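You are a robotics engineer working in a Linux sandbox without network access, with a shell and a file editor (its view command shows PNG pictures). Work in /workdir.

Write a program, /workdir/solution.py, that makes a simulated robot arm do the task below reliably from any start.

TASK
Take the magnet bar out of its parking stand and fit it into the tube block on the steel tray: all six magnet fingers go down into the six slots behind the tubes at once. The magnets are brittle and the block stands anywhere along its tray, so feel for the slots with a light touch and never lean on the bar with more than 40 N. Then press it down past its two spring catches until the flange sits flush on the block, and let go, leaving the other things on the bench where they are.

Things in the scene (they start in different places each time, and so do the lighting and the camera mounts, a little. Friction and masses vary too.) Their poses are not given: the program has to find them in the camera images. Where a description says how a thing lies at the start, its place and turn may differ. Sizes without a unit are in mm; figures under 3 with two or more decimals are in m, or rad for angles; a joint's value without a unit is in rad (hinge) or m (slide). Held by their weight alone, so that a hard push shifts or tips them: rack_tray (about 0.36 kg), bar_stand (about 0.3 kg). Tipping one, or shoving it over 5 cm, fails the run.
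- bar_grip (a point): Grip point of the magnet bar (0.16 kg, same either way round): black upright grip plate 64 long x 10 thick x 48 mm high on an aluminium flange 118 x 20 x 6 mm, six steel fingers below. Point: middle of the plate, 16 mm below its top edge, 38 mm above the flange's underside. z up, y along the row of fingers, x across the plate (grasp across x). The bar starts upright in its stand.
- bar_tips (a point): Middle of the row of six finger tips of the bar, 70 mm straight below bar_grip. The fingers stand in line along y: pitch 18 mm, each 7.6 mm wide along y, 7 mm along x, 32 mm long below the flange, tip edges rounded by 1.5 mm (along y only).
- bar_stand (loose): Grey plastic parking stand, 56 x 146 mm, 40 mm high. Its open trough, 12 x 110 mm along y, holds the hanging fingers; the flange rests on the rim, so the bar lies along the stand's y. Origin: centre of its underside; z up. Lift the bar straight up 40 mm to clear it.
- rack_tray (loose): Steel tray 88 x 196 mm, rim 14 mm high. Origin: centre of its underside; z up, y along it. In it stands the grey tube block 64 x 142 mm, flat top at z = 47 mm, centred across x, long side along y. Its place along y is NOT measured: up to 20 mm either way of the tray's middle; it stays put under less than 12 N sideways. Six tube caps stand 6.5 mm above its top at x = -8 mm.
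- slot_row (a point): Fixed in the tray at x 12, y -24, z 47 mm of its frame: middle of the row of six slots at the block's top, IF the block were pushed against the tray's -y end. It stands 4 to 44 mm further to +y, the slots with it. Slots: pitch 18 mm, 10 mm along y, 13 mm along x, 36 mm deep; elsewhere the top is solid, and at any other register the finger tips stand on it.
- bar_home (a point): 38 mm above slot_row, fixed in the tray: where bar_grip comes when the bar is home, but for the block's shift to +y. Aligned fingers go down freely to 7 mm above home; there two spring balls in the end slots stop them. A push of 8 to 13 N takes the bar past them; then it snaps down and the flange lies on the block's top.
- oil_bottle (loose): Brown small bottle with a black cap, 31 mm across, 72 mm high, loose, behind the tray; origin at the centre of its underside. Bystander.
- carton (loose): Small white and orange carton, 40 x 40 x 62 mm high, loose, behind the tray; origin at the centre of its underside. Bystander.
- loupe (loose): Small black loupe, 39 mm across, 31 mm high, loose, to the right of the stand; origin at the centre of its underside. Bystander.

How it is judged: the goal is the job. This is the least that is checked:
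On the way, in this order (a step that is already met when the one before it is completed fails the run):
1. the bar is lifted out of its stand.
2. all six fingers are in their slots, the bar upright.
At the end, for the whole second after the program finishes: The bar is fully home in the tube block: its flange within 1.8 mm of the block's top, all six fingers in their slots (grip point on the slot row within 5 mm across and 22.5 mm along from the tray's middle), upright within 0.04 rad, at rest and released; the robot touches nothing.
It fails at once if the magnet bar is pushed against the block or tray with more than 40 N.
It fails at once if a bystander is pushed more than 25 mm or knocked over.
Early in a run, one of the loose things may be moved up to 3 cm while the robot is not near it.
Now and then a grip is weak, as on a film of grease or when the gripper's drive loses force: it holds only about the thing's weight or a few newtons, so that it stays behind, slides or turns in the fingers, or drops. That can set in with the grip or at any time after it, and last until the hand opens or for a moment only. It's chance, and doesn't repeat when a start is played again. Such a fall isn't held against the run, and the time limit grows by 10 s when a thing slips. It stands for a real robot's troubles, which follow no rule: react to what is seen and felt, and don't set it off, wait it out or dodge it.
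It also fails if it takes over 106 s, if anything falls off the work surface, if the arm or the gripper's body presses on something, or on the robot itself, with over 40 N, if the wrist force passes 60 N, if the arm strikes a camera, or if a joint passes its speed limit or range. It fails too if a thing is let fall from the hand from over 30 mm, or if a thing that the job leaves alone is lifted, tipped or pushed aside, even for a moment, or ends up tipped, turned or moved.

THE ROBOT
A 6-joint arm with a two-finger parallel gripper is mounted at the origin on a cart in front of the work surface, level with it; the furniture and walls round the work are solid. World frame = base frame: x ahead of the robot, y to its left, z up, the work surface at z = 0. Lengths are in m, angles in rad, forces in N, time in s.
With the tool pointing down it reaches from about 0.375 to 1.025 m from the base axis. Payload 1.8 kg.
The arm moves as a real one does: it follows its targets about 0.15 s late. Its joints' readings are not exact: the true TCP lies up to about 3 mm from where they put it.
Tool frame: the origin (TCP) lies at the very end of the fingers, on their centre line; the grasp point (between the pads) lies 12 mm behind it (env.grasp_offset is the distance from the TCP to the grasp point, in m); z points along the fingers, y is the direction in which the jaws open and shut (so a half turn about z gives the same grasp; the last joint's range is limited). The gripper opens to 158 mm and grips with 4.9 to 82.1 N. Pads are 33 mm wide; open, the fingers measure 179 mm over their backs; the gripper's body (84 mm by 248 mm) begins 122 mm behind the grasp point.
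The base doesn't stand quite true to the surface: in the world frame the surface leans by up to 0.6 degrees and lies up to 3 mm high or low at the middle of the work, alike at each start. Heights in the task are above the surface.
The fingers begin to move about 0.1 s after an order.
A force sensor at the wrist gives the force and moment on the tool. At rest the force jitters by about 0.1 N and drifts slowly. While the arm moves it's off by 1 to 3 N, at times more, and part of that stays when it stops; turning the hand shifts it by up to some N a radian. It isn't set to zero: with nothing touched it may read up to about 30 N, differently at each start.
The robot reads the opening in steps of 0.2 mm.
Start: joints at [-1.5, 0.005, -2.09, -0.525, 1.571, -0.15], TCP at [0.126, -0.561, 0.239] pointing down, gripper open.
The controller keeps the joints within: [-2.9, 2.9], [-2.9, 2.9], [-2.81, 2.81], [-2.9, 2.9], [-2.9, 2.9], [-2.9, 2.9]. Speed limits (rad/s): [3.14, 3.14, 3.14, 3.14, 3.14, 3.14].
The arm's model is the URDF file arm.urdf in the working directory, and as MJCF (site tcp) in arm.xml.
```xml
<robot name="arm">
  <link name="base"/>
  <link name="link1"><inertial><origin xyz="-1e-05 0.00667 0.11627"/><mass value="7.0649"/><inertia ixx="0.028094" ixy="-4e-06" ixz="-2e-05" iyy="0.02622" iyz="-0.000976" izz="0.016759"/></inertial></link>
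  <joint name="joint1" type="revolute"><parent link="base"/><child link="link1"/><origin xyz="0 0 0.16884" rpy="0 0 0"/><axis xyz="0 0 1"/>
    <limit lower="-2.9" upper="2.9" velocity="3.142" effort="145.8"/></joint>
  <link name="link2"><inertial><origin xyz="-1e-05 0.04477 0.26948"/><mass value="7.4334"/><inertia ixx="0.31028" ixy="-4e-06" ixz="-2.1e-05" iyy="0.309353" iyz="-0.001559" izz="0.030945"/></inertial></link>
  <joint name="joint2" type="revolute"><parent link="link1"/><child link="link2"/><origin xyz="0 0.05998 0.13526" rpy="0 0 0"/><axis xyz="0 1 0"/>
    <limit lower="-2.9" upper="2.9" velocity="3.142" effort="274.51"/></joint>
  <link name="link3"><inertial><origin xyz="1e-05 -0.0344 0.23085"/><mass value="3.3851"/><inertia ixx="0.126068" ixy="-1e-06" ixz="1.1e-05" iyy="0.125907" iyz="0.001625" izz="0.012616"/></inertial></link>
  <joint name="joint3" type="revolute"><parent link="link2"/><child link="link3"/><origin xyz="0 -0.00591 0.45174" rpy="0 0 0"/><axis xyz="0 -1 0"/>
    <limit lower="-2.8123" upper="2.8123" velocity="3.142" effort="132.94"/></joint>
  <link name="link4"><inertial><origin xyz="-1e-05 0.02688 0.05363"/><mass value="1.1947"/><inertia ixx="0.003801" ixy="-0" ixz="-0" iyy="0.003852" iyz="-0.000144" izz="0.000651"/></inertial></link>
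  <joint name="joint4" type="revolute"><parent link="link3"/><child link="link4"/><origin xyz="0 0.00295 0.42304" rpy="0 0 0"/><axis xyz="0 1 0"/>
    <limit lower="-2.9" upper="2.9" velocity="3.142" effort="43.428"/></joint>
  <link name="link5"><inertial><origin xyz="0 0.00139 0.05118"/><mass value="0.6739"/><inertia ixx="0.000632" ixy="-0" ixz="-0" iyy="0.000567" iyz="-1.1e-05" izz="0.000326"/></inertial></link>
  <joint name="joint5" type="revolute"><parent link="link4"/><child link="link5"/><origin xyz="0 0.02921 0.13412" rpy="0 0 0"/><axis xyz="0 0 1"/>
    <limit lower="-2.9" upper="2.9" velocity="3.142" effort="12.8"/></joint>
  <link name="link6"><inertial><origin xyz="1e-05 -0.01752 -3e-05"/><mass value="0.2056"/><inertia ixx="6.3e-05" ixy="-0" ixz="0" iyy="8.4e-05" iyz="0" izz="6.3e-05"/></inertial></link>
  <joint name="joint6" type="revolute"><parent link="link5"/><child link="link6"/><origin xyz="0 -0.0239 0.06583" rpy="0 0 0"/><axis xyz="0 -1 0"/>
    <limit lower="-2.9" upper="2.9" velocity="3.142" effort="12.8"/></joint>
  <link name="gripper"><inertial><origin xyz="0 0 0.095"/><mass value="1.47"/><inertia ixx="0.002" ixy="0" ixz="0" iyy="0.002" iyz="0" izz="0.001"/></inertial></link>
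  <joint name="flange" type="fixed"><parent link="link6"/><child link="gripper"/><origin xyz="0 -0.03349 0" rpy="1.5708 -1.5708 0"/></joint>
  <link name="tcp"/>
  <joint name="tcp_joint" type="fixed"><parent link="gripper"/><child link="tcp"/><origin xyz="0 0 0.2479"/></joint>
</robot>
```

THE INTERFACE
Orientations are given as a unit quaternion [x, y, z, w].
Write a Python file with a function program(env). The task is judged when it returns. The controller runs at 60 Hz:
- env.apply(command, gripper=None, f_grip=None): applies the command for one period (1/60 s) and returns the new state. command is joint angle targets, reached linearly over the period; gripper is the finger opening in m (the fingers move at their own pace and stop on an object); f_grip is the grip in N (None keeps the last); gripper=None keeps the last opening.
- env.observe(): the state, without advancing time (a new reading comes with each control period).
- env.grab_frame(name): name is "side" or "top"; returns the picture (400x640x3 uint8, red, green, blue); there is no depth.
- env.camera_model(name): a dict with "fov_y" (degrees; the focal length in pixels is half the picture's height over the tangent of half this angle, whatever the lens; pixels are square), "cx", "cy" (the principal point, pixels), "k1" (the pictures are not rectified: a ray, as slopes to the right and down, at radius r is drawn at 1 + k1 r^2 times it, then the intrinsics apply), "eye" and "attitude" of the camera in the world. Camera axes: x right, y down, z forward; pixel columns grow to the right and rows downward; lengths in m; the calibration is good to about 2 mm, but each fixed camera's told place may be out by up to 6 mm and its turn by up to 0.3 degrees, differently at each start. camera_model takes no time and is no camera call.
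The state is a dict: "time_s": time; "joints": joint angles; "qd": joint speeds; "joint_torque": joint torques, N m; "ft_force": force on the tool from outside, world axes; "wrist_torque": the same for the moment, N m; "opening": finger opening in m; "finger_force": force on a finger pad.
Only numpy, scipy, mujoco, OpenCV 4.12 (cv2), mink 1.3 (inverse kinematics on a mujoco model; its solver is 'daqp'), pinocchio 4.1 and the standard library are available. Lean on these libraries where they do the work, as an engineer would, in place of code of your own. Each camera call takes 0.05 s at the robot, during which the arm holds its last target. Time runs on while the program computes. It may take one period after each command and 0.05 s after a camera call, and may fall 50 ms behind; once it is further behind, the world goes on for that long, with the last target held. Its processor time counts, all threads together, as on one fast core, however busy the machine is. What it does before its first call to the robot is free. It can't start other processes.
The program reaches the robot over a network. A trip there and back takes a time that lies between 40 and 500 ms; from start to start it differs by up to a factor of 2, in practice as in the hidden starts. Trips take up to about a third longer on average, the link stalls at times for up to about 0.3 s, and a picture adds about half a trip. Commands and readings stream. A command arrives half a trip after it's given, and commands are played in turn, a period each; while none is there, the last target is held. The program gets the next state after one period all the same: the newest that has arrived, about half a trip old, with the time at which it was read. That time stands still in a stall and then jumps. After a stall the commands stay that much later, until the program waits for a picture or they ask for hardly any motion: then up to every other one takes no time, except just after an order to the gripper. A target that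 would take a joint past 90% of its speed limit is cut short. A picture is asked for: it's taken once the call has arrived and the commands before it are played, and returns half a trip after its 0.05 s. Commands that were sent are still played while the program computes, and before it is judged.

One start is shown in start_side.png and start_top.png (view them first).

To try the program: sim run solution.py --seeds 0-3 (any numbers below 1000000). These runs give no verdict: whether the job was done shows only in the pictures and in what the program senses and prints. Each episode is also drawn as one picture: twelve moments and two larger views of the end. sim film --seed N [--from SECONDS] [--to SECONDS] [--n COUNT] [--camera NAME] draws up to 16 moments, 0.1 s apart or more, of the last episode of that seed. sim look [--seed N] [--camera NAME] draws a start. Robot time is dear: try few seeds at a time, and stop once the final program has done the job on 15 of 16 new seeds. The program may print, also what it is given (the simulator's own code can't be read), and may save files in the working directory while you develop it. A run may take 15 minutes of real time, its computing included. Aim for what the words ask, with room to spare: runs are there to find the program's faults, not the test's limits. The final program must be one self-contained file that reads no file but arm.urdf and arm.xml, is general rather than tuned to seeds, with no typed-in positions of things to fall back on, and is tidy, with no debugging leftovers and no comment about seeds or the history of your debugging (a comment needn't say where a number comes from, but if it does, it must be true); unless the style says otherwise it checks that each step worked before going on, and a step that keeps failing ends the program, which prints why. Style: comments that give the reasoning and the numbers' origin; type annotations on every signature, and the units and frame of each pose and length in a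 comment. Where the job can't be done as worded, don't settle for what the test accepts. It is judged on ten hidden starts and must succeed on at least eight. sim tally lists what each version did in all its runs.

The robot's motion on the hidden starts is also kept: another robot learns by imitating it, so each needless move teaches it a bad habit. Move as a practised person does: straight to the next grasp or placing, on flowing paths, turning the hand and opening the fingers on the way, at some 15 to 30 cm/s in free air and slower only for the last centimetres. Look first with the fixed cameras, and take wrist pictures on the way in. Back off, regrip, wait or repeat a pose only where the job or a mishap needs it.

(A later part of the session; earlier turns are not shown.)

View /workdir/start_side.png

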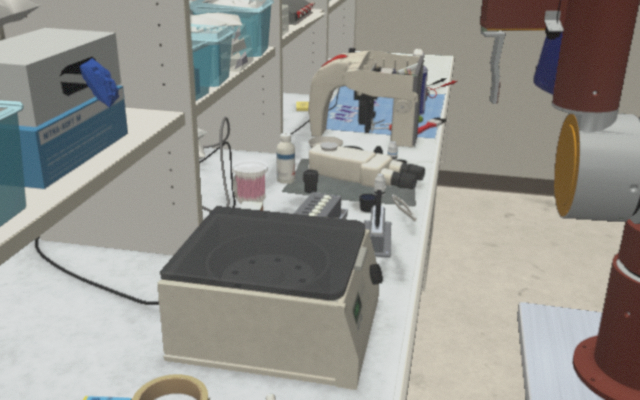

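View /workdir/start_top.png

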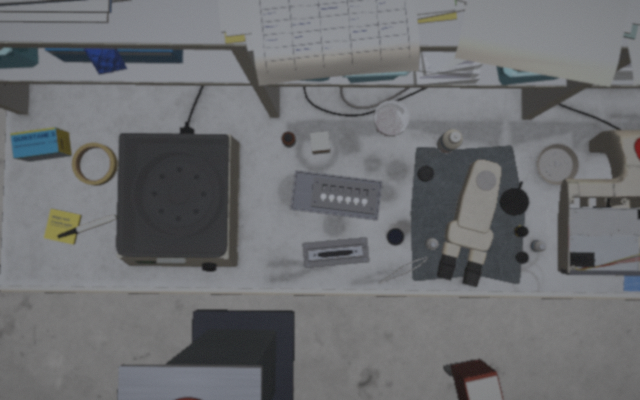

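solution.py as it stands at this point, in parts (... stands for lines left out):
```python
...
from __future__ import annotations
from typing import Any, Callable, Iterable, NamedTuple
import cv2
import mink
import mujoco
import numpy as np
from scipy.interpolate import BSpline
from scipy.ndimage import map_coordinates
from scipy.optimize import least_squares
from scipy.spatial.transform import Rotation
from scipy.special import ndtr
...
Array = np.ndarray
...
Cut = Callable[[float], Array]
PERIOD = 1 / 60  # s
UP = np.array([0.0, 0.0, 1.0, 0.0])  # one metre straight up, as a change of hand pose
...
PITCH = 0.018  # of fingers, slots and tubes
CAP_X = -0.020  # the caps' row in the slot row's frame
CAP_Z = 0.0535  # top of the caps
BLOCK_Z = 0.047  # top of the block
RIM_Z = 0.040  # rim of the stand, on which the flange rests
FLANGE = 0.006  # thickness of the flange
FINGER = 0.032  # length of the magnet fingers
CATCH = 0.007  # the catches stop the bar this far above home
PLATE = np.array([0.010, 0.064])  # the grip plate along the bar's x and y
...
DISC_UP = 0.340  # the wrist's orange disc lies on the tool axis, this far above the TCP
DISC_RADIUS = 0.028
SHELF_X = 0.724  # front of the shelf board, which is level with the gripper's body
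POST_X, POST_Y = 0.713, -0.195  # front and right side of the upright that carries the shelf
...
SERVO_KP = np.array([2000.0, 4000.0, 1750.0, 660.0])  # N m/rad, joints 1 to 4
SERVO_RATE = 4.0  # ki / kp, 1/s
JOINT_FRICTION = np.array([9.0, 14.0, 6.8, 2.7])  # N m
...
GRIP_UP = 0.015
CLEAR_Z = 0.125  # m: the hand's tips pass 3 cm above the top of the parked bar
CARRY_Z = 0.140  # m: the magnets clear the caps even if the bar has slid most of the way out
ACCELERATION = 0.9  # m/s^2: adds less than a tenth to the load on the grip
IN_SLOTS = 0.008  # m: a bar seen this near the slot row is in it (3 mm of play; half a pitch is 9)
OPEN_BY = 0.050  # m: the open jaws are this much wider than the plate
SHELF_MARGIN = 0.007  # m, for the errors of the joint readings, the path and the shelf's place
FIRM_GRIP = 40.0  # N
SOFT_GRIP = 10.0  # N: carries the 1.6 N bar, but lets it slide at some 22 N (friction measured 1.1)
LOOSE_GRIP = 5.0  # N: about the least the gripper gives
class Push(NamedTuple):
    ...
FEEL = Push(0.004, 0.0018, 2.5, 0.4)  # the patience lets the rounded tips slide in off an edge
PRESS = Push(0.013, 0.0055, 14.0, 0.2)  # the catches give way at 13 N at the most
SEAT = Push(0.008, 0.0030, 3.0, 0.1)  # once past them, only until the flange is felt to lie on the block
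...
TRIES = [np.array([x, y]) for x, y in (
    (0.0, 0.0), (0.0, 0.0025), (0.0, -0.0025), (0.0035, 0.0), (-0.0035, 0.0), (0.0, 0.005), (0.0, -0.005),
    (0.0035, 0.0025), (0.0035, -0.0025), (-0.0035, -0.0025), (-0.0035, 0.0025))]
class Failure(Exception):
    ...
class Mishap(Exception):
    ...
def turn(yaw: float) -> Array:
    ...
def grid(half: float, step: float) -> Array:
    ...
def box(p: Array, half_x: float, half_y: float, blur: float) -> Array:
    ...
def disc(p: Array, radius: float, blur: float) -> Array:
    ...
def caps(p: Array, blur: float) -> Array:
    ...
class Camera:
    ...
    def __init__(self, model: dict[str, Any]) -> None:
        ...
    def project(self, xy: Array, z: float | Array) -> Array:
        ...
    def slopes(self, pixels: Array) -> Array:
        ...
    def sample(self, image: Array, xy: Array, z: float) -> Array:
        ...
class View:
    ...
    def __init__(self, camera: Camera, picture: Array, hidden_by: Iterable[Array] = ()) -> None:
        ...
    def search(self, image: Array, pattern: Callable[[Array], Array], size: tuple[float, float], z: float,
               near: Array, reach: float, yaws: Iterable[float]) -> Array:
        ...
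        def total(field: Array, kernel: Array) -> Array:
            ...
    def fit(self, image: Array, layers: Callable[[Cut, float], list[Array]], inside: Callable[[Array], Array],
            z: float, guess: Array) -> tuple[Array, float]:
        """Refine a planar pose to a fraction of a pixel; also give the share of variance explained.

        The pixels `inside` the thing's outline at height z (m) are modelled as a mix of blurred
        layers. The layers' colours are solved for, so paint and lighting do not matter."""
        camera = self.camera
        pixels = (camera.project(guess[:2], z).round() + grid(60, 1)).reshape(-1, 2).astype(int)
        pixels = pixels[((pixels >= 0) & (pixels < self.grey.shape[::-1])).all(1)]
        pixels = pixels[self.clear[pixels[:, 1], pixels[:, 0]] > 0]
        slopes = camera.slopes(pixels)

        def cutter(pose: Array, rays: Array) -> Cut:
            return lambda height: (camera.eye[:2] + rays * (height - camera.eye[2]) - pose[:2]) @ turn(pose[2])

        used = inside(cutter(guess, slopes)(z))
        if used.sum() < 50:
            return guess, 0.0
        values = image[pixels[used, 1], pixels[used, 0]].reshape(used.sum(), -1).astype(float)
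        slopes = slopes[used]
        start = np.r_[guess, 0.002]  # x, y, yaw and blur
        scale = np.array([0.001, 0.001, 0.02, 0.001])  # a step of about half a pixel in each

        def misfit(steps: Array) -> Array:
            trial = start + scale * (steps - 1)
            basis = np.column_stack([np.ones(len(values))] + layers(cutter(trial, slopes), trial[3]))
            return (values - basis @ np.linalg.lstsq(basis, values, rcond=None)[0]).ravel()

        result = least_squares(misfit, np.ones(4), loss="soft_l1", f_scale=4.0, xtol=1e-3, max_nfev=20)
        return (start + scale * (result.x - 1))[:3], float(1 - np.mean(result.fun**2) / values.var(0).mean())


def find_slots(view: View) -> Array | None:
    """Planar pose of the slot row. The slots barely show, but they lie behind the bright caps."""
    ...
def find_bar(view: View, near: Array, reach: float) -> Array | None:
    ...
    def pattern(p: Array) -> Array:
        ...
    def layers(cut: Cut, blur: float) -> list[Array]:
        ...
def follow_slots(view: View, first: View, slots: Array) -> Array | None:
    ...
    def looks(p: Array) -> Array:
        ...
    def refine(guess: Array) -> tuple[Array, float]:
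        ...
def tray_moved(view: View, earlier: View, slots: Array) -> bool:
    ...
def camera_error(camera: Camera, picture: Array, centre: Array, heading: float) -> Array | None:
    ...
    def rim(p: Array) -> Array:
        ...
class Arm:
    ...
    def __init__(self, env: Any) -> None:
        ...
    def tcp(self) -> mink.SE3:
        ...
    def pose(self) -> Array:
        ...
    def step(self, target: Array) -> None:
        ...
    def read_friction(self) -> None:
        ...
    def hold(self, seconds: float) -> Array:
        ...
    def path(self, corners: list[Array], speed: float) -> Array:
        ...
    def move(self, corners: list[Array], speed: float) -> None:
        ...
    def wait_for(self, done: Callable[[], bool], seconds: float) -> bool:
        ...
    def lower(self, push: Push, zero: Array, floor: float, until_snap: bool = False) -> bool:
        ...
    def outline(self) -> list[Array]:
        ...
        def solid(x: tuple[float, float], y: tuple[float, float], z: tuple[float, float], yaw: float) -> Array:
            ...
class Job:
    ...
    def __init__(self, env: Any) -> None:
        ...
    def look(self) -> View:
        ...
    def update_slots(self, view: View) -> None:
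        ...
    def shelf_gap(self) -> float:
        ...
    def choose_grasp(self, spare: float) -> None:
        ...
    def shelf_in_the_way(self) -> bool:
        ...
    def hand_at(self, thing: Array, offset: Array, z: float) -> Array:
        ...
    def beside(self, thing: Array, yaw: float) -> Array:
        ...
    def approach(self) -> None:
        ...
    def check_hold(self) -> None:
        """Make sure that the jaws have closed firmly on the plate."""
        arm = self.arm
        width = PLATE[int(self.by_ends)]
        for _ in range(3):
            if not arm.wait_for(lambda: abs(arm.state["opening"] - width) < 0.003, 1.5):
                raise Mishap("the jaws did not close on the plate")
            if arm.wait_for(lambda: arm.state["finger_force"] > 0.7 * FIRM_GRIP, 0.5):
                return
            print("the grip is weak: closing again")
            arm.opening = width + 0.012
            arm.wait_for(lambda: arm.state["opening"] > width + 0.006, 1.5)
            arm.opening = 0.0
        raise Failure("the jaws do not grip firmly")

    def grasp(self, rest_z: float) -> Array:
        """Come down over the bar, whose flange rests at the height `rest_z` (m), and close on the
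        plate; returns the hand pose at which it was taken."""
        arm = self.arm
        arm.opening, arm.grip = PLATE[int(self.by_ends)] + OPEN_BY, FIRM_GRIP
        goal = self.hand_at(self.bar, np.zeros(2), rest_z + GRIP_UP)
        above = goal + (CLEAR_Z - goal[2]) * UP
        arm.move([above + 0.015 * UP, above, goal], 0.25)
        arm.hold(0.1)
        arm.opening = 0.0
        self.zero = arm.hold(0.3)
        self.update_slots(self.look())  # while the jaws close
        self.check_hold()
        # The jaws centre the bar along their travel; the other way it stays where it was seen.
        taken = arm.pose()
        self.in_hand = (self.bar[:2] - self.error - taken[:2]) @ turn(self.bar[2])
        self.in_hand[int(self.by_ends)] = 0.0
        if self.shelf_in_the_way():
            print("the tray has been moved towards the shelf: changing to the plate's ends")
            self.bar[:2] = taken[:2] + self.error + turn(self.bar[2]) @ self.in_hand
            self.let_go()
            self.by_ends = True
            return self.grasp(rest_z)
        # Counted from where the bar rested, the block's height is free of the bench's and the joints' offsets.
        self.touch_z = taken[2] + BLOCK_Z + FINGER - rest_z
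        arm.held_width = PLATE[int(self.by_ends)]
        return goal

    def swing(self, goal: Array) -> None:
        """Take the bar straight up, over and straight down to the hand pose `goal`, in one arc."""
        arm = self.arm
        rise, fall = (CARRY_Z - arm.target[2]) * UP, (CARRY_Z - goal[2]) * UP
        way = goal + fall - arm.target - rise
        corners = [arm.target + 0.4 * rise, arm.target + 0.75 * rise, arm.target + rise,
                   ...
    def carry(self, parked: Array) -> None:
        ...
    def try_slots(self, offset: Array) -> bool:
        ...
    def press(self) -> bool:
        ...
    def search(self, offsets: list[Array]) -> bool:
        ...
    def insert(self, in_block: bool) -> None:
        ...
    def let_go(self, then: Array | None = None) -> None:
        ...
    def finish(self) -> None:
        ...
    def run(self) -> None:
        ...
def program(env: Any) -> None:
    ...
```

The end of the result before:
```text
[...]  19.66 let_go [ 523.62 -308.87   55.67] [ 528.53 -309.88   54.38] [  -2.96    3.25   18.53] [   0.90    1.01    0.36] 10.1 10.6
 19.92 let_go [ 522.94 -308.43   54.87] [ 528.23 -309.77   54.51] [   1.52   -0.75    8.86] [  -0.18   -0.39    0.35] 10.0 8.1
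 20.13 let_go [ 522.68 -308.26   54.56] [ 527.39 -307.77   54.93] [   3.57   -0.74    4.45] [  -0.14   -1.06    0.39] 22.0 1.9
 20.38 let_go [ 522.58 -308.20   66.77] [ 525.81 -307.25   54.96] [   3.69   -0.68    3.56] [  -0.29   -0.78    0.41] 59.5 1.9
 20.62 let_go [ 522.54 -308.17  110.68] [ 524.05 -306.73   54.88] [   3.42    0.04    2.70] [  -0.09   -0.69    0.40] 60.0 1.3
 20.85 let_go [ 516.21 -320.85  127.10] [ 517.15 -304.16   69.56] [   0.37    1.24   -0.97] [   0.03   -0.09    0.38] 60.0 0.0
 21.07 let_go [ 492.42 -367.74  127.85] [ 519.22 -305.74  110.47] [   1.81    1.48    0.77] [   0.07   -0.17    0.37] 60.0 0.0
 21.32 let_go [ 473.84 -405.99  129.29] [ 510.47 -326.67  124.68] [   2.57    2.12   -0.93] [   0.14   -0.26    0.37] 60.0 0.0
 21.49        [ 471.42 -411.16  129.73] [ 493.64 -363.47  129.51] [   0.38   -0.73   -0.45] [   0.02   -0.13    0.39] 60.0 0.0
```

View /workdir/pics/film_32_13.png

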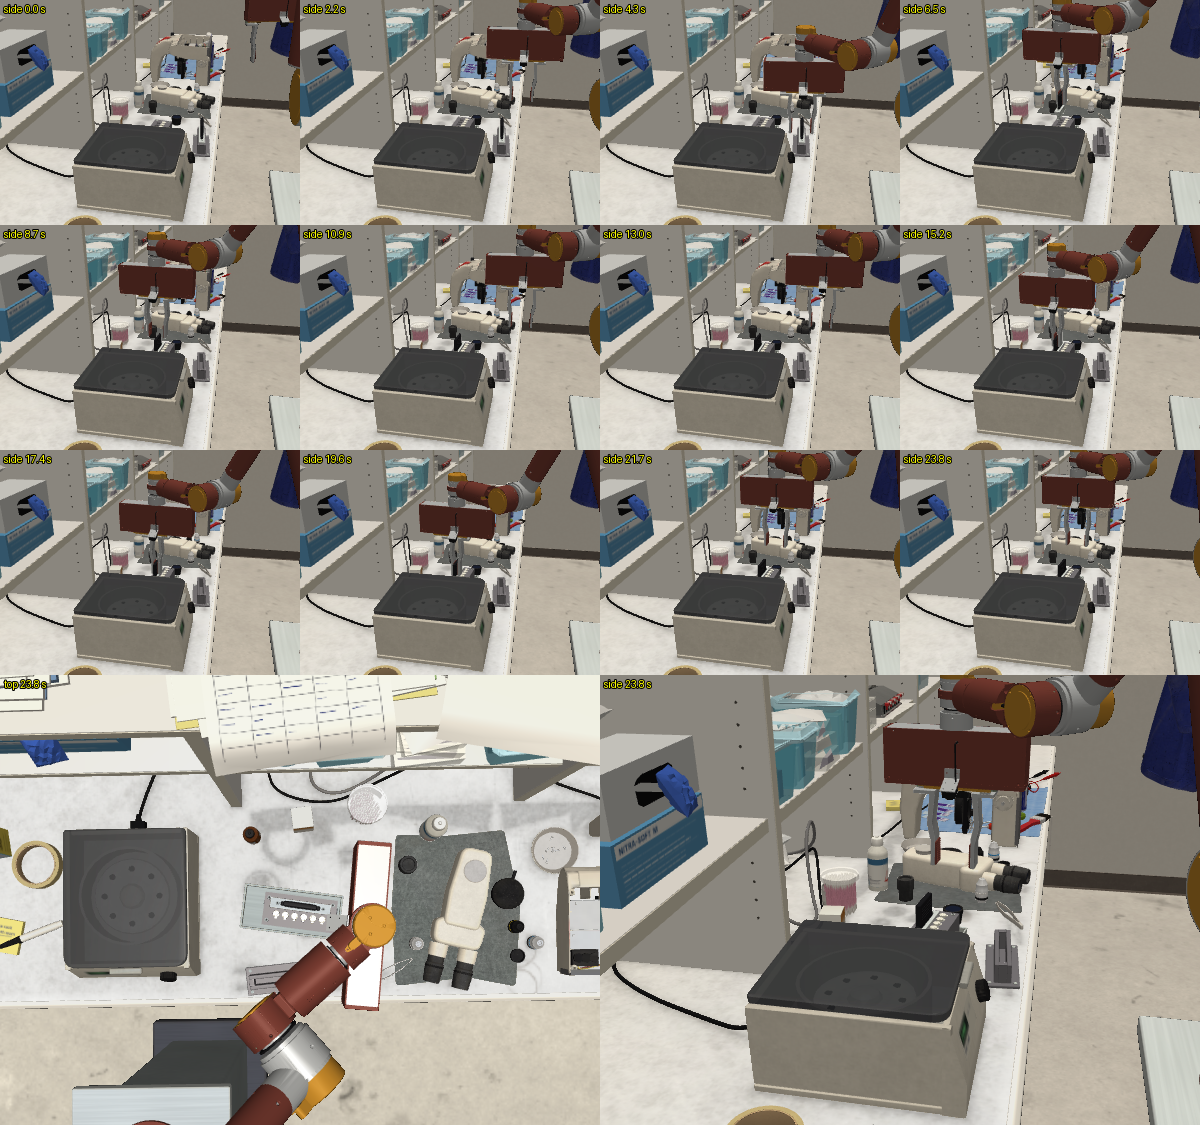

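```bash
cd /workdir; python - <<'E'
s=open('solution.py').read()
def rep(a,b):
    global s
    assert s.count(a)==1,a
    s=s.replace(a,b)
rep('''        width = PLATE[int(self.by_ends)]
        arm.opening = width + OPEN_BY
        if not''','''        width = PLATE[int(self.by_ends)]
        if rest[2] < self.touch_z - FINGER - 0.004:
            # The tips have slid down near the flange and the caps; opening there would drag the tray.
            arm.opening = width + 0.005
            arm.wait_for(lambda: arm.state["opening"] > width + 0.002, 1.0)
            rest = rest + 0.008 * UP
            arm.move([rest], 0.05)
            arm.wait_for(lambda: arm.pose()[2] > rest[2] - 0.003, 1.5)
        arm.opening = width + OPEN_BY
        if not''')
open('solution.py','w').write(s)
E
cat > t10.py <<'E'
import sys,pickle,cv2,numpy as np, solution as S
for f in sys.argv[1:]:
    cm,pics,log=pickle.load(open(f,'rb')); cam=S.Camera(cm['top'])
    first=S.View(cam,pics[0][1]); sl0=S.find_slots(first); P=[p for p in pics if p[0]=='top'][1:3]; out=[]
    for k,p in enumerate(P):
        class E:
            def observe(s): return p[2]
        a=S.Arm(E()); c=a.tcp().apply(np.array([0,0,-S.DISC_UP])); e=S.camera_error(cam,p[1],c,p[2]['joints'][0])
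        v=S.View(cam,p[1],[s+np.r_[e,0] for s in a.outline()])
        if not S.tray_moved(v,first,sl0): continue
        n=S.follow_slots(v,first,sl0); d=S.find_slots(v)
        vis=cam.sample(v.clear,(n[:2]+np.c_[np.full(6,-.02),np.arange(-2.5,3)*.018]@S.turn(n[2]).T)[None],0.05).sum()
        out.append(f'P{k+2} vis {vis:.0f} follow {((n-sl0)*1e3).round(1)} caps {None if d is None else ((d-sl0)*1e3).round(1)}')
    print(f[-10:],*out)
E
python t10.py $(ls data/run* | tail -26)
```

```text
227732.pkl P3 vis 5 follow [23.8 -2.5 -1.6] caps [23.5 -2.5 -1.5]
480087.pkl P3 vis 6 follow [18.  -8.   0.6] caps [17.8 -8.8  0.9]
218890.pkl P2 vis 6 follow [20.2 -8.1 -2.1] caps [20.9 -8.1  2.4] P3 vis 6 follow [20.1 -8.  -1.2] caps [20.9 -8.1  2.2]
692727.pkl P3 vis 6 follow [  6.1 -20.   -1.1] caps [  6.9 -19.9   0.6]
863992.pkl P2 vis 6 follow [18.4  7.9 -3.2] caps [18.4  7.9 -2.5] P3 vis 6 follow [18.4  8.  -2.9] caps [18.4  7.8 -2.6]
960884.pkl P3 vis 6 follow [-13.9  -8.   -1.9] caps [-13.9  -7.5  -1.9]
036453.pkl P2 vis 6 follow [15.9  2.1 -0.3] caps [15.5  3.3 -1.1] P3 vis 6 follow [15.9  2.2  0. ] caps [15.6  3.3 -0.9]
680567.pkl P3 vis 6 follow [-12.2   9.9   1.3] caps [-13.    9.2  -2.6]
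709859.pkl P3 vis 2 follow [-8.  26.   0.4] caps [ -29.6   25.5 -433.2]
050529.pkl P2 vis 6 follow [ -6.2 -27.4   0.2] caps [ -6.2 -27.    0.7] P3 vis 4 follow [ -6.2 -27.4  -0.1] caps [ -6.3 -27.    3.5]
573358.pkl P3 vis 5 follow [19.7 16.2 -1.2] caps [19.3 15.8  4.6]
137647.pkl P2 vis 6 follow [ -6.2 -17.8   2.5] caps [ -6.9 -17.5  -4.1] P3 vis 6 follow [ -6.2 -17.8   1.3] caps [ -6.9 -17.5  -4.4]
981300.pkl P3 vis 6 follow [20.5 -5.   3.5] caps [21.1 -5.2 -3. ]
004367.pkl P3 vis 6 follow [  0.4 -16.6  -1. ] caps [  0.7 -16.7   5.2]
915626.pkl P2 vis 6 follow [ 3.6 30.2  1.3] caps [ 3.3 29.3 -7.5] P3 vis 2 follow [ 3.6 30.  -3.2] caps [ 3.2 29.3 -9.3]
715949.pkl P3 vis 6 follow [18.4 11.8 -7. ] caps [18.7 11.9 -7.8]
439244.pkl P2 vis 6 follow [ -0.5 -23.6   5.6] caps [ -0.9 -23.7  -1.5] P3 vis 6 follow [ -0.5 -23.6   4.9] caps [ -0.9 -23.7  -1.6]
895038.pkl P3 vis 5 follow [19.8 16.1  1.4] caps [19.3 15.8  4.5]
049854.pkl P3 vis 6 follow [  0.4 -16.6  -5.2] caps [  0.7 -16.7   5.2]
782728.pkl P3 vis 6 follow [20.6 -4.8  1.1] caps [21.1 -5.2 -3. ]
812924.pkl P2 vis 6 follow [ -6.3 -27.3   1. ] caps [ -6.2 -27.    0.6] P3 vis 4 follow [ -6.2 -27.5  -1.1] caps [ -6.3 -27.    3.6]
340936.pkl P3 vis 6 follow [  0.8 -17.6   6.1] caps [  0.7 -16.7   5.1]
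869381.pkl P2 vis 6 follow [ -6.3 -17.7   2.5] caps [ -6.9 -17.5  -4.5] P3 vis 6 follow [ -6.2 -17.8   1.2] caps [ -6.9 -17.5  -4.3]
666349.pkl P3 vis 6 follow [21.4 -5.4  0.8] caps [21.1 -5.2 -2.8]
619509.pkl P2 vis 6 follow [ -6.1 -27.4  -0.5] caps [ -6.2 -27.    0.7] P3 vis 4 follow [ -6.3 -27.5   0.4] caps [ -6.2 -27.    3. ]
772983.pkl P3 vis 5 follow [19.7 16.4  1. ] caps [19.3 15.9  4.6]
```

```bash
cd /workdir; sed -i 's/xtol=1e-3, max_nfev=20/xtol=2e-4, max_nfev=25/' solution.py; sed -n '25,100p;290,700p' solution.py; awk 'length>120' solution.py
```

```text

cv2.setNumThreads(1)

Array = np.ndarray
# Height (m) -> where the rays of some pixels cross that height, (x, y) in a thing's own frame (m).
Cut = Callable[[float], Array]

PERIOD = 1 / 60  # s
UP = np.array([0.0, 0.0, 1.0, 0.0])  # one metre straight up, as a change of hand pose

# From the task's description (m; heights are above the bench).
PITCH = 0.018  # of fingers, slots and tubes
CAP_X = -0.020  # the caps' row in the slot row's frame
CAP_Z = 0.0535  # top of the caps
BLOCK_Z = 0.047  # top of the block
RIM_Z = 0.040  # rim of the stand, on which the flange rests
FLANGE = 0.006  # thickness of the flange
FINGER = 0.032  # length of the magnet fingers
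CATCH = 0.007  # the catches stop the bar this far above home
PLATE = np.array([0.010, 0.064])  # the grip plate along the bar's x and y

# Measured in camera pictures of the arm and the room (m).
DISC_UP = 0.340  # the wrist's orange disc lies on the tool axis, this far above the TCP
DISC_RADIUS = 0.028
SHELF_X = 0.724  # front of the shelf board, which is level with the gripper's body
POST_X, POST_Y = 0.713, -0.195  # front and right side of the upright that carries the shelf

# Fitted to logs of joint torques and angles. The servos act as PI controllers against dry friction.
SERVO_KP = np.array([2000.0, 4000.0, 1750.0, 660.0])  # N m/rad, joints 1 to 4
SERVO_RATE = 4.0  # ki / kp, 1/s
JOINT_FRICTION = np.array([9.0, 14.0, 6.8, 2.7])  # N m

# The hand's tips go this far above the flange's underside (m): 9 mm clear of its top. That
# puts the grip point well between the pads, and a bar that slides in the hand while it is
# pressed soon comes to rest against the tips.
GRIP_UP = 0.015
CLEAR_Z = 0.125  # m: the hand's tips pass 3 cm above the top of the parked bar
CARRY_Z = 0.140  # m: the magnets clear the caps even if the bar has slid most of the way out

ACCELERATION = 0.9  # m/s^2: adds less than a tenth to the load on the grip
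IN_SLOTS = 0.008  # m: a bar seen this near the slot row is in it (3 mm of play; half a pitch is 9)
OPEN_BY = 0.050  # m: the open jaws are this much wider than the plate
SHELF_MARGIN = 0.007  # m, for the errors of the joint readings, the path and the shelf's place

FIRM_GRIP = 40.0  # N
SOFT_GRIP = 10.0  # N: carries the 1.6 N bar, but lets it slide at some 22 N (friction measured 1.1)
LOOSE_GRIP = 5.0  # N: about the least the gripper gives


class Push(NamedTuple):
    """A way of going down on to something. Contacts measure 3.5 to 6.5 N per millimetre of lead."""

    speed: float  # m/s
    lead: float  # m that the target may be below the measured height
    limit: float  # N of upward force that counts as being held up
    patience: float  # s for which it must last


FEEL = Push(0.004, 0.0018, 2.5, 0.4)  # the patience lets the rounded tips slide in off an edge
PRESS = Push(0.013, 0.0055, 14.0, 0.2)  # the catches give way at 13 N at the most
SEAT = Push(0.008, 0.0030, 3.0, 0.1)  # once past them, only until the flange is felt to lie on the block

# Where to try for the slots, (x, y) in the slot row's frame (m). The magnets have +-1.2 mm of
# play along y, more with their rounded tips, and +-3 mm across, so these steps leave no gaps.
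TRIES = [np.array([x, y]) for x, y in (
    (0.0, 0.0), (0.0, 0.0025), (0.0, -0.0025), (0.0035, 0.0), (-0.0035, 0.0), (0.0, 0.005), (0.0, -0.005),
    (0.0035, 0.0025), (0.0035, -0.0025), (-0.0035, -0.0025), (-0.0035, 0.0025))]


class Failure(Exception):
    """The job cannot go on."""


class Mishap(Exception):
    """Something went wrong that a new grasp may put right."""

                        lambda p: (np.abs(p) < size).all(1), BLOCK_Z, guess)

    now, quality = refine(block)
    if quality < 0.9:
        yaws = block[2] + np.radians(np.arange(-12, 13, 4))
        now, quality = refine(view.search(view.grey, lambda p: looks(p).mean(-1), size, BLOCK_Z, block, 0.05, yaws))
    return np.r_[now[:2] - turn(now[2]) @ to_block, now[2]] if quality > 0.6 else None


def tray_moved(view: View, earlier: View, slots: Array) -> bool:
    """Whether what both pictures show of the tray round `slots` differs; a corner is enough."""
    points = grid(0.12, 0.002)
    points = slots[:2] + points[np.abs(points[:, 0, 0] + 0.012) < 0.06] @ turn(slots[2]).T
    both = view.camera.sample(view.clear * earlier.clear, points, BLOCK_Z) > 0.99
    if not both.any():
        return False
    now, then = (view.camera.sample(v.grey, points, BLOCK_Z)[both] for v in (view, earlier))
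    exposure = np.median(now / np.maximum(then, 1.0))
    return bool((np.abs(now - exposure * then) > 8.0).mean() > 0.08)  # noise is 1 to 2 grey levels


def camera_error(camera: Camera, picture: Array, centre: Array, heading: float) -> Array | None:
    """Where the picture has the wrist's disc, less `centre`, where the joints have it: (x, y), m.
    `heading` is the forearm's direction (rad)."""
    view = View(camera, picture)
    orange = view.rgb[..., 1] - view.rgb[..., 2]  # near zero on the red arm and the grey bench

    def rim(p: Array) -> Array:
        # An orange tab that points back along the forearm is left out.
        r = np.linalg.norm(p, axis=1)
        return (np.abs(r - DISC_RADIUS) < 0.008) & (p @ turn(heading)[:, 0] > -0.85 * r)

    seen = view.search(orange, lambda p: disc(p, DISC_RADIUS, 0.002), (0.04, 0.04), centre[2], centre, 0.025, [0.0])
    seen, quality = view.fit(orange, lambda cut, blur: [disc(cut(centre[2]), DISC_RADIUS, blur)], rim, centre[2], seen)
    return seen[:2] - centre[:2] if quality > 0.8 else None


# ------------------------------------------------------------------------------------- arm

class Arm:
    """Streams hand poses to the robot and keeps its newest state."""

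    def __init__(self, env: Any) -> None:
        self.env = env
        model = mujoco.MjModel.from_xml_path("arm.xml")
        self.solver = mink.Configuration(model)
        self.sensed = mink.Configuration(model)
        self.task = mink.FrameTask("tcp", "site", position_cost=1.0, orientation_cost=1.0)
        self.state = env.observe()
        self.solver.update(np.array(self.state["joints"]))
        self.target = self.pose()  # the hand pose last commanded
        self.opening: float | None = None  # m, as ordered
        self.grip = FIRM_GRIP  # N, as ordered
        self.held_width = 0.0  # m between the pads while the bar is held, else 0
        self.friction = np.zeros(4)  # N m that each servo is taken to hold against friction
        self.kick = np.zeros(4)  # rad added to the joint targets

    def tcp(self) -> mink.SE3:
        """The tool frame according to the joint readings."""
        self.sensed.update(np.array(self.state["joints"]))
        return self.sensed.get_transform_frame_to_world("tcp", "site")

    def pose(self) -> Array:
        """The hand pose according to the joint readings."""
        tcp = self.tcp()
        jaws = -tcp.rotation().as_matrix()[:, 1]
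        return np.r_[tcp.translation(), np.arctan2(jaws[1], jaws[0])]

    def step(self, target: Array) -> None:
        """Command a hand pose for one period."""
        c, s = np.cos(target[3]), np.sin(target[3])
        down = mink.SO3.from_matrix(np.array([[s, -c, 0.0], [-c, -s, 0.0], [0.0, 0.0, -1.0]]))
        self.task.set_target(mink.SE3.from_rotation_and_translation(down, target[:3]))
        before = self.solver.q
        for _ in range(2):
            self.solver.integrate_inplace(mink.solve_ik(self.solver, [self.task], 1.0, "daqp", 1e-9), 1.0)
        command = self.solver.q

        # A joint that reverses sticks until its servo's integrator has crossed the friction band,
        # and the TCP strays by up to 5 mm. So that torque is fed forward, within half a milliradian
        # of travel, as an offset that fades at the rate at which the integrator takes it over.
        friction = self.friction + JOINT_FRICTION * (command - before)[:4] / 0.00025
        friction = np.clip(friction, -JOINT_FRICTION, JOINT_FRICTION)
        self.kick = self.kick * (1 - SERVO_RATE * PERIOD) + 0.85 * (friction - self.friction) / SERVO_KP
        self.friction = friction
        command[:4] += self.kick

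        self.target = np.array(target, float)
        self.state = self.env.apply(command, gripper=self.opening, f_grip=self.grip)
        if self.state["opening"] < self.held_width - 0.004:
            raise Mishap("the bar slipped out of the hand")

    def read_friction(self) -> None:
        """At rest the integrators wander within the band: see from the torques where they are."""
        self.tcp()
        gravity = np.zeros(6)
        mujoco.mj_rne(self.sensed.model, self.sensed.data, 0, gravity)
        self.friction = np.clip((self.state["joint_torque"] - gravity)[:4], -JOINT_FRICTION, JOINT_FRICTION)

    def hold(self, seconds: float) -> Array:
        """Stay put; returns the mean force reading meanwhile (N, world axes)."""
        forces = []
        for _ in range(round(seconds / PERIOD)):
            self.step(self.target)
            forces.append(self.state["ft_force"])
        return np.mean(forces, 0)

    def path(self, corners: list[Array], speed: float) -> Array:
        """Hand poses, one a period, along a spline that rounds off `corners` and ends on the last.

        It goes at up to `speed` (m/s), and slower in the bends and at the ends."""
        points = np.array([self.target] + corners)
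        degree = min(3, len(points) - 1)
        knots = np.r_[np.zeros(degree), np.linspace(0, 1, len(points) - degree + 1), np.ones(degree)]
        curve = BSpline(knots, points, degree)(np.linspace(0, 1, 200))
        # A radian of turn counts as 0.16 m, which keeps the last joint under 2/3 of its speed limit.
        chords = np.diff(curve, axis=0) * [1, 1, 1, 0.16]
        lengths = np.maximum(np.linalg.norm(chords, axis=1), 1e-9)
        along = np.r_[0, np.cumsum(lengths)]
        bend = np.linalg.norm(np.diff(chords[:, :3] / lengths[:, None], axis=0), axis=1) / lengths[1:]  # 1/m
        # Squared speeds, limited by the bends, then by speeding up and by braking.
        square = np.r_[0, np.minimum(speed**2, ACCELERATION / np.maximum(bend, 1e-9)), 0]
        gain = 2 * ACCELERATION * along
        square = np.minimum.accumulate(square - gain) + gain
        square = np.minimum.accumulate((square + gain)[::-1])[::-1] - gain
        pace = np.sqrt(np.maximum(square, 0.0))
        times = np.r_[0, np.cumsum(2 * lengths / np.maximum(pace[1:] + pace[:-1], 1e-6))]
        blend = 10  # periods of moving average, to take out the jerks
        gone = np.interp(PERIOD * np.arange(2 - blend, times[-1] / PERIOD + blend), times, along)
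        gone = np.convolve(gone, np.ones(blend) / blend, "valid")
        return np.column_stack([np.interp(gone, along, column) for column in curve.T])

    def move(self, corners: list[Array], speed: float) -> None:
        """Follow such a path."""
        for target in self.path(corners, speed):
            self.step(target)

    def wait_for(self, done: Callable[[], bool], seconds: float) -> bool:
        """Stay put until the readings show `done`; False if they do not in time."""
        for _ in range(round(seconds / PERIOD)):
            if done():
                return True
            self.step(self.target)
        return False

    def lower(self, push: Push, zero: Array, floor: float, until_snap: bool = False) -> bool:
        """Go down by feel. True on reaching the TCP height `floor` (m) or, if asked, on feeling
        something give way; False if the hand is held up first.

        A touch is felt some 0.4 s late, too late to stop on. So the target is kept within the push's
        lead of the newest measured height, which bounds the force whatever the link does. Meanwhile
        the hand yields to sideways forces. `zero` is the reading with nothing touched (N, world axes)."""
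        force, pace, held_up = np.zeros(3), 0.0, 0.0
        peak, peak_height = 0.0, -np.inf  # the greatest upward force so far, N, and where it was, m
        for _ in range(round(15.0 / PERIOD)):
            height = self.pose()[2]
            force += 0.25 * (self.state["ft_force"] - zero - force)  # smooths over four periods
            if force[2] > peak:
                peak, peak_height = force[2], height
            # At the catches the sensor shows 5 N or more, which is gone again 3 mm further down.
            snapped = peak > 3.0 and force[2] < peak - 3.0 and height < peak_height - 0.002
            if height < floor or (until_snap and snapped):
                return True
            held_up = held_up + PERIOD if force[2] > push.limit else 0.0
            if held_up > push.patience:
                return False
            room = max(self.target[2] - (height - push.lead), 0.0)
            wanted = min(push.speed, 12.0 * room) if force[2] < push.limit + 1.0 else 0.0
            pace += 0.3 * (wanted - pace)
            # 0.8 mm/s per newton beyond the first: slow enough to be stable with the delay.
            sideways = force[:2] * max(0.0, 1 - 1.0 / max(np.linalg.norm(force[:2]), 1e-9))
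            self.step(self.target + PERIOD * np.r_[np.clip(0.0008 * sideways, -0.002, 0.002), -pace, 0.0])
        raise Failure("the hand neither gets down nor feels what stops it")

    def outline(self) -> list[Array]:
        """Convex solids (corner points, m) that contain the hand, the forearm and a held bar."""
        pose = self.pose()

        def solid(x: tuple[float, float], y: tuple[float, float], z: tuple[float, float], yaw: float) -> Array:
            corners = np.stack(np.meshgrid(x, y, z), -1).reshape(-1, 3)  # m from the TCP
            return pose[:3] + np.c_[corners[:, :2] @ turn(yaw).T, corners[:, 2]]

        fingers = self.state["opening"] / 2 + 0.025
        solids = [solid((-0.135, 0.135), (-0.035, 0.035), (0.12, 0.23), pose[3]),  # body
                  solid((-fingers, fingers), (-0.025, 0.025), (0.0, 0.12), pose[3]),
                  solid((-0.025, 0.025), (0.0, 0.085), (0.11, 0.15), pose[3]),  # bracket on its side
                  solid((-0.4, 0.0), (-0.045, 0.045), (0.27, 0.35), self.state["joints"][0]),  # forearm
                  np.vstack([solid((-0.04, 0.04), (-0.017, 0.017), (0.23, 0.35), a)  # wrist
                             for a in np.arange(4) * np.pi / 4])]
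        if self.held_width:
            by_ends = self.held_width > PLATE.mean()
            solids.append(solid((-0.018, 0.018), (-0.068, 0.068), (-0.05, 0.0), pose[3] + by_ends * np.pi / 2))
        return solids


# ------------------------------------------------------------------------------------- job

class Job:
    """The steps of the job. `bar` and `slots` are planar poses as the camera sees them;
    less `error` they are in the world frame as the joint readings have it."""

    def __init__(self, env: Any) -> None:
        self.env = env
        self.camera = Camera(env.camera_model("top"))
        for _ in range(3):
            self.first = View(self.camera, env.grab_frame("top"))
            slots, bar = find_slots(self.first), find_bar(self.first, self.camera.eye, 0.22)
            if slots is not None and bar is not None:
                break
        else:
            raise Failure("the bar or the tube caps are not to be seen")
        self.first_slots, self.slots, self.bar = slots, slots, bar
        self.sighting = self.first  # the last picture in which the slots were located
        self.arm = Arm(env)
        self.error = np.zeros(2)  # (x, y), m
        self.by_ends = False  # whether the plate is taken by its ends instead of across x
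        self.in_hand = np.zeros(2)  # the bar's middle from the TCP, in the bar's frame, m
        self.touch_z = 0.0  # TCP height at which the magnets reach the block's top, m
        self.zero = np.zeros(3)  # force reading with nothing touched, N, world axes

    def look(self) -> View:
        """Take a picture with the arm at rest, and measure the camera's error in it."""
        arm = self.arm
        picture = self.env.grab_frame("top")
        arm.state = self.env.observe()
        arm.read_friction()
        centre = arm.tcp().apply(np.array([0.0, 0.0, -DISC_UP]))
        error = camera_error(self.camera, picture, centre, arm.state["joints"][0])
        if error is not None:  # else the last one stands: it changes by a millimetre or two across the work
            self.error = error
        elif not self.error.any():
            raise Failure("the wrist does not show where the joints put it")
        return View(self.camera, picture, [solid + np.r_[self.error, 0.0] for solid in arm.outline()])

    def update_slots(self, view: View) -> None:
        """Follow the tray if it has been moved."""
        if not tray_moved(view, self.sighting, self.slots):
            return
        slots = follow_slots(view, self.first, self.first_slots)
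        if slots is not None:  # else the next picture will still show it as moved
            self.slots, self.sighting = slots, view

    def shelf_gap(self) -> float:
        """Room (m) between the shelf and the gripper's body, over the slots with the jaws across x."""
        front = np.array([[0.124, 0.042], [0.124, -0.042]])  # the body's corners in the slot row's frame, m
        corners = self.slots[:2] - self.error + front @ turn(self.slots[2]).T
        by_post = corners[:, 1].max() > POST_Y - 0.010
        return (POST_X if by_post else SHELF_X) - corners[:, 0].max()

    def choose_grasp(self, spare: float) -> None:
        """The jaws go across x. But the body then reaches 124 mm towards the shelf, and with the tray
        far back it would strike it. Without `spare` (m) of room beyond the margin, the plate is
        taken by its ends, which turns the body along the shelf."""
        self.by_ends = self.shelf_gap() < SHELF_MARGIN + spare

    def shelf_in_the_way(self) -> bool:
        """Whether the grasp that was chosen no longer fits."""
        return not self.by_ends and self.shelf_gap() < SHELF_MARGIN

    def hand_at(self, thing: Array, offset: Array, z: float) -> Array:
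        """Hand pose at height z (m) for a planar pose as seen, plus `offset` (m) in its own frame."""
        xy = thing[:2] - self.error + turn(thing[2]) @ offset
        return np.r_[xy, z, thing[2] + self.by_ends * np.pi / 2]

    def beside(self, thing: Array, yaw: float) -> Array:
        """Hand pose, on the side the arm comes from, in which it does not hide a planar pose."""
        offset = [-0.095, -0.085] if self.by_ends else [-0.060, -0.105]  # m
        return np.r_[thing[:2] + offset, CLEAR_Z + 0.005, yaw]

    def approach(self) -> None:
        """Go to the bar, and look again from just short of it: things may have been moved."""
        arm = self.arm
        self.choose_grasp(0.0)
        arm.opening = PLATE[int(self.by_ends)] + OPEN_BY
        arm.move([self.beside(self.bar, self.by_ends * np.pi / 2)], 0.30)
        arm.hold(0.25)
        for reach in (0.045, 0.2, 0.045):  # m; until two pictures in a row agree
            view = self.look()
            bar = find_bar(view, self.bar, reach)
            if bar is not None:
                shift, self.bar = np.linalg.norm(bar[:2] - self.bar[:2]), bar
                if shift < 0.002:
                    break
        if bar is None:
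            raise Failure("the bar is not to be seen standing upright")
        self.update_slots(view)
        # A tray that has not been moved yet may still be: more room mostly spares a change of grasp.
        self.choose_grasp(0.012 if self.sighting is self.first else 0.002)

    def check_hold(self) -> None:
        """Make sure that the jaws have closed firmly on the plate."""
        arm = self.arm
        width = PLATE[int(self.by_ends)]
        for _ in range(3):
            if not arm.wait_for(lambda: abs(arm.state["opening"] - width) < 0.003, 1.5):
                raise Mishap("the jaws did not close on the plate")
            if arm.wait_for(lambda: arm.state["finger_force"] > 0.7 * FIRM_GRIP, 0.5):
                return
            print("the grip is weak: closing again")
            arm.opening = width + 0.012
            arm.wait_for(lambda: arm.state["opening"] > width + 0.006, 1.5)
            arm.opening = 0.0
        raise Failure("the jaws do not grip firmly")

    def grasp(self, rest_z: float) -> Array:
        """Come down over the bar, whose flange rests at the height `rest_z` (m), and close on the
        plate; returns the hand pose at which it was taken."""
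        arm = self.arm
        arm.opening, arm.grip = PLATE[int(self.by_ends)] + OPEN_BY, FIRM_GRIP
        goal = self.hand_at(self.bar, np.zeros(2), rest_z + GRIP_UP)
        above = goal + (CLEAR_Z - goal[2]) * UP
        arm.move([above + 0.015 * UP, above, goal], 0.25)
        arm.hold(0.1)
        arm.opening = 0.0
        self.zero = arm.hold(0.3)
        self.update_slots(self.look())  # while the jaws close
        self.check_hold()
        # The jaws centre the bar along their travel; the other way it stays where it was seen.
        taken = arm.pose()
        self.in_hand = (self.bar[:2] - self.error - taken[:2]) @ turn(self.bar[2])
        self.in_hand[int(self.by_ends)] = 0.0
        if self.shelf_in_the_way():
            print("the tray has been moved towards the shelf: changing to the plate's ends")
            self.bar[:2] = taken[:2] + self.error + turn(self.bar[2]) @ self.in_hand
            self.let_go()
            self.by_ends = True
            return self.grasp(rest_z)
        # Counted from where the bar rested, the block's height is free of the bench's and the joints' offsets.
        self.touch_z = taken[2] + BLOCK_Z + FINGER - rest_z
        arm.held_width = PLATE[int(self.by_ends)]
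        return goal

    def swing(self, goal: Array) -> None:
        """Take the bar straight up, over and straight down to the hand pose `goal`, in one arc."""
        arm = self.arm
        rise, fall = (CARRY_Z - arm.target[2]) * UP, (CARRY_Z - goal[2]) * UP
        way = goal + fall - arm.target - rise
        corners = [arm.target + 0.4 * rise, arm.target + 0.75 * rise, arm.target + rise,
                   arm.target + rise + 0.3 * way, goal + fall - 0.3 * way, goal + fall, goal + 0.5 * fall, goal]
        for target in arm.path(corners, 0.25):
            # A bar that has slid would land early: a soft grip lets it be pushed back, unharmed.
            arm.grip = SOFT_GRIP if np.linalg.norm((target - goal)[:2]) < 0.02 else FIRM_GRIP
            arm.step(target)
        arm.hold(0.25)

    def carry(self, parked: Array) -> None:
        """Bring the bar from the hand pose `parked` to just above the slots, clear of the 6.5 mm caps."""
        for _ in range(3):
            self.swing(self.hand_at(self.slots, -self.in_hand, self.touch_z + 0.010))
            # The hand now hides too much of the tray to locate it, but not to see that it is still there.
            if not tray_moved(self.look(), self.sighting, self.slots):
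                return
            print("the tray has been moved: going back for a clear look")
            self.swing(parked + (CLEAR_Z - parked[2]) * UP)
            self.update_slots(self.look())
            if self.shelf_in_the_way():
                self.arm.move([parked], 0.10)
                raise Mishap("the tray is now too near the shelf for this grasp")
        raise Failure("the tray cannot be located")

    def try_slots(self, offset: Array) -> bool:
        """Feel whether the magnets go in at `offset` (m, slot row's frame) from where the slots are seen."""
        arm = self.arm
        goal = self.hand_at(self.slots, offset - self.in_hand, self.touch_z + 0.002)
        if arm.target[2] < goal[2]:  # resting on the block after the last try
            arm.move([arm.target + (goal[2] + 0.001 - arm.target[2]) * UP], 0.05)
            arm.wait_for(lambda: arm.pose()[2] > self.touch_z + 0.001, 1.2)
            self.zero = arm.hold(0.1)
        arm.move([goal + 0.7 * (arm.target[2] - goal[2]) * UP, goal], 0.04)
        return arm.lower(FEEL, self.zero, self.touch_z - 0.0025)

    def press(self) -> bool:
        """Push the bar past the catches and on to the block; returns whether it is home."""
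        arm = self.arm
        floor = BLOCK_Z  # m: lower than the hand gets even if it slides down the plate to the flange
        near_home = self.touch_z - FINGER + CATCH / 2  # TCP height halfway from the catches to home, m
        snapped = arm.lower(PRESS, self.zero, floor, until_snap=True)
        if snapped:
            arm.lower(SEAT, self.zero, floor)
            if arm.pose()[2] > near_home:  # early, as when the bar has slid down in the hand: make sure
                arm.lower(PRESS, self.zero, floor)
        if arm.pose()[2] < floor:
            raise Failure("the hand went down past the bar's home without meeting anything")
        return snapped or arm.pose()[2] < near_home

    def search(self, offsets: list[Array]) -> bool:
        """Try the offsets (m, slot row's frame) in turn, and press on where the magnets go in;
        returns whether the bar is home."""
        for offset in offsets:
            if self.try_slots(offset) and self.press():
                return True
            self.touch_z = self.arm.pose()[2]
        return False

    def insert(self, in_block: bool) -> None:
        """Find the slots by feel, unless the bar is `in_block` already, and press it home."""
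        arm = self.arm
        # A move leaves the sensor up to 3 N off; more than that means that the bar has landed.
        landed = in_block or arm.state["ft_force"][2] - self.zero[2] > 4.0
        if not landed:
            self.zero = arm.hold(0.1)
            arm.grip = FIRM_GRIP
            if self.search(TRIES[:5]):
                return
        # A bar that has slid in the hand may be askew, or be stopped by the catches and not by the
        # block's top. A push with a loose grip squares it up in the one case and seats it in the other.
        print("the bar may have slid in the hand: settling it")
        arm.grip = LOOSE_GRIP
        if self.press():
            return
        arm.grip = FIRM_GRIP
```

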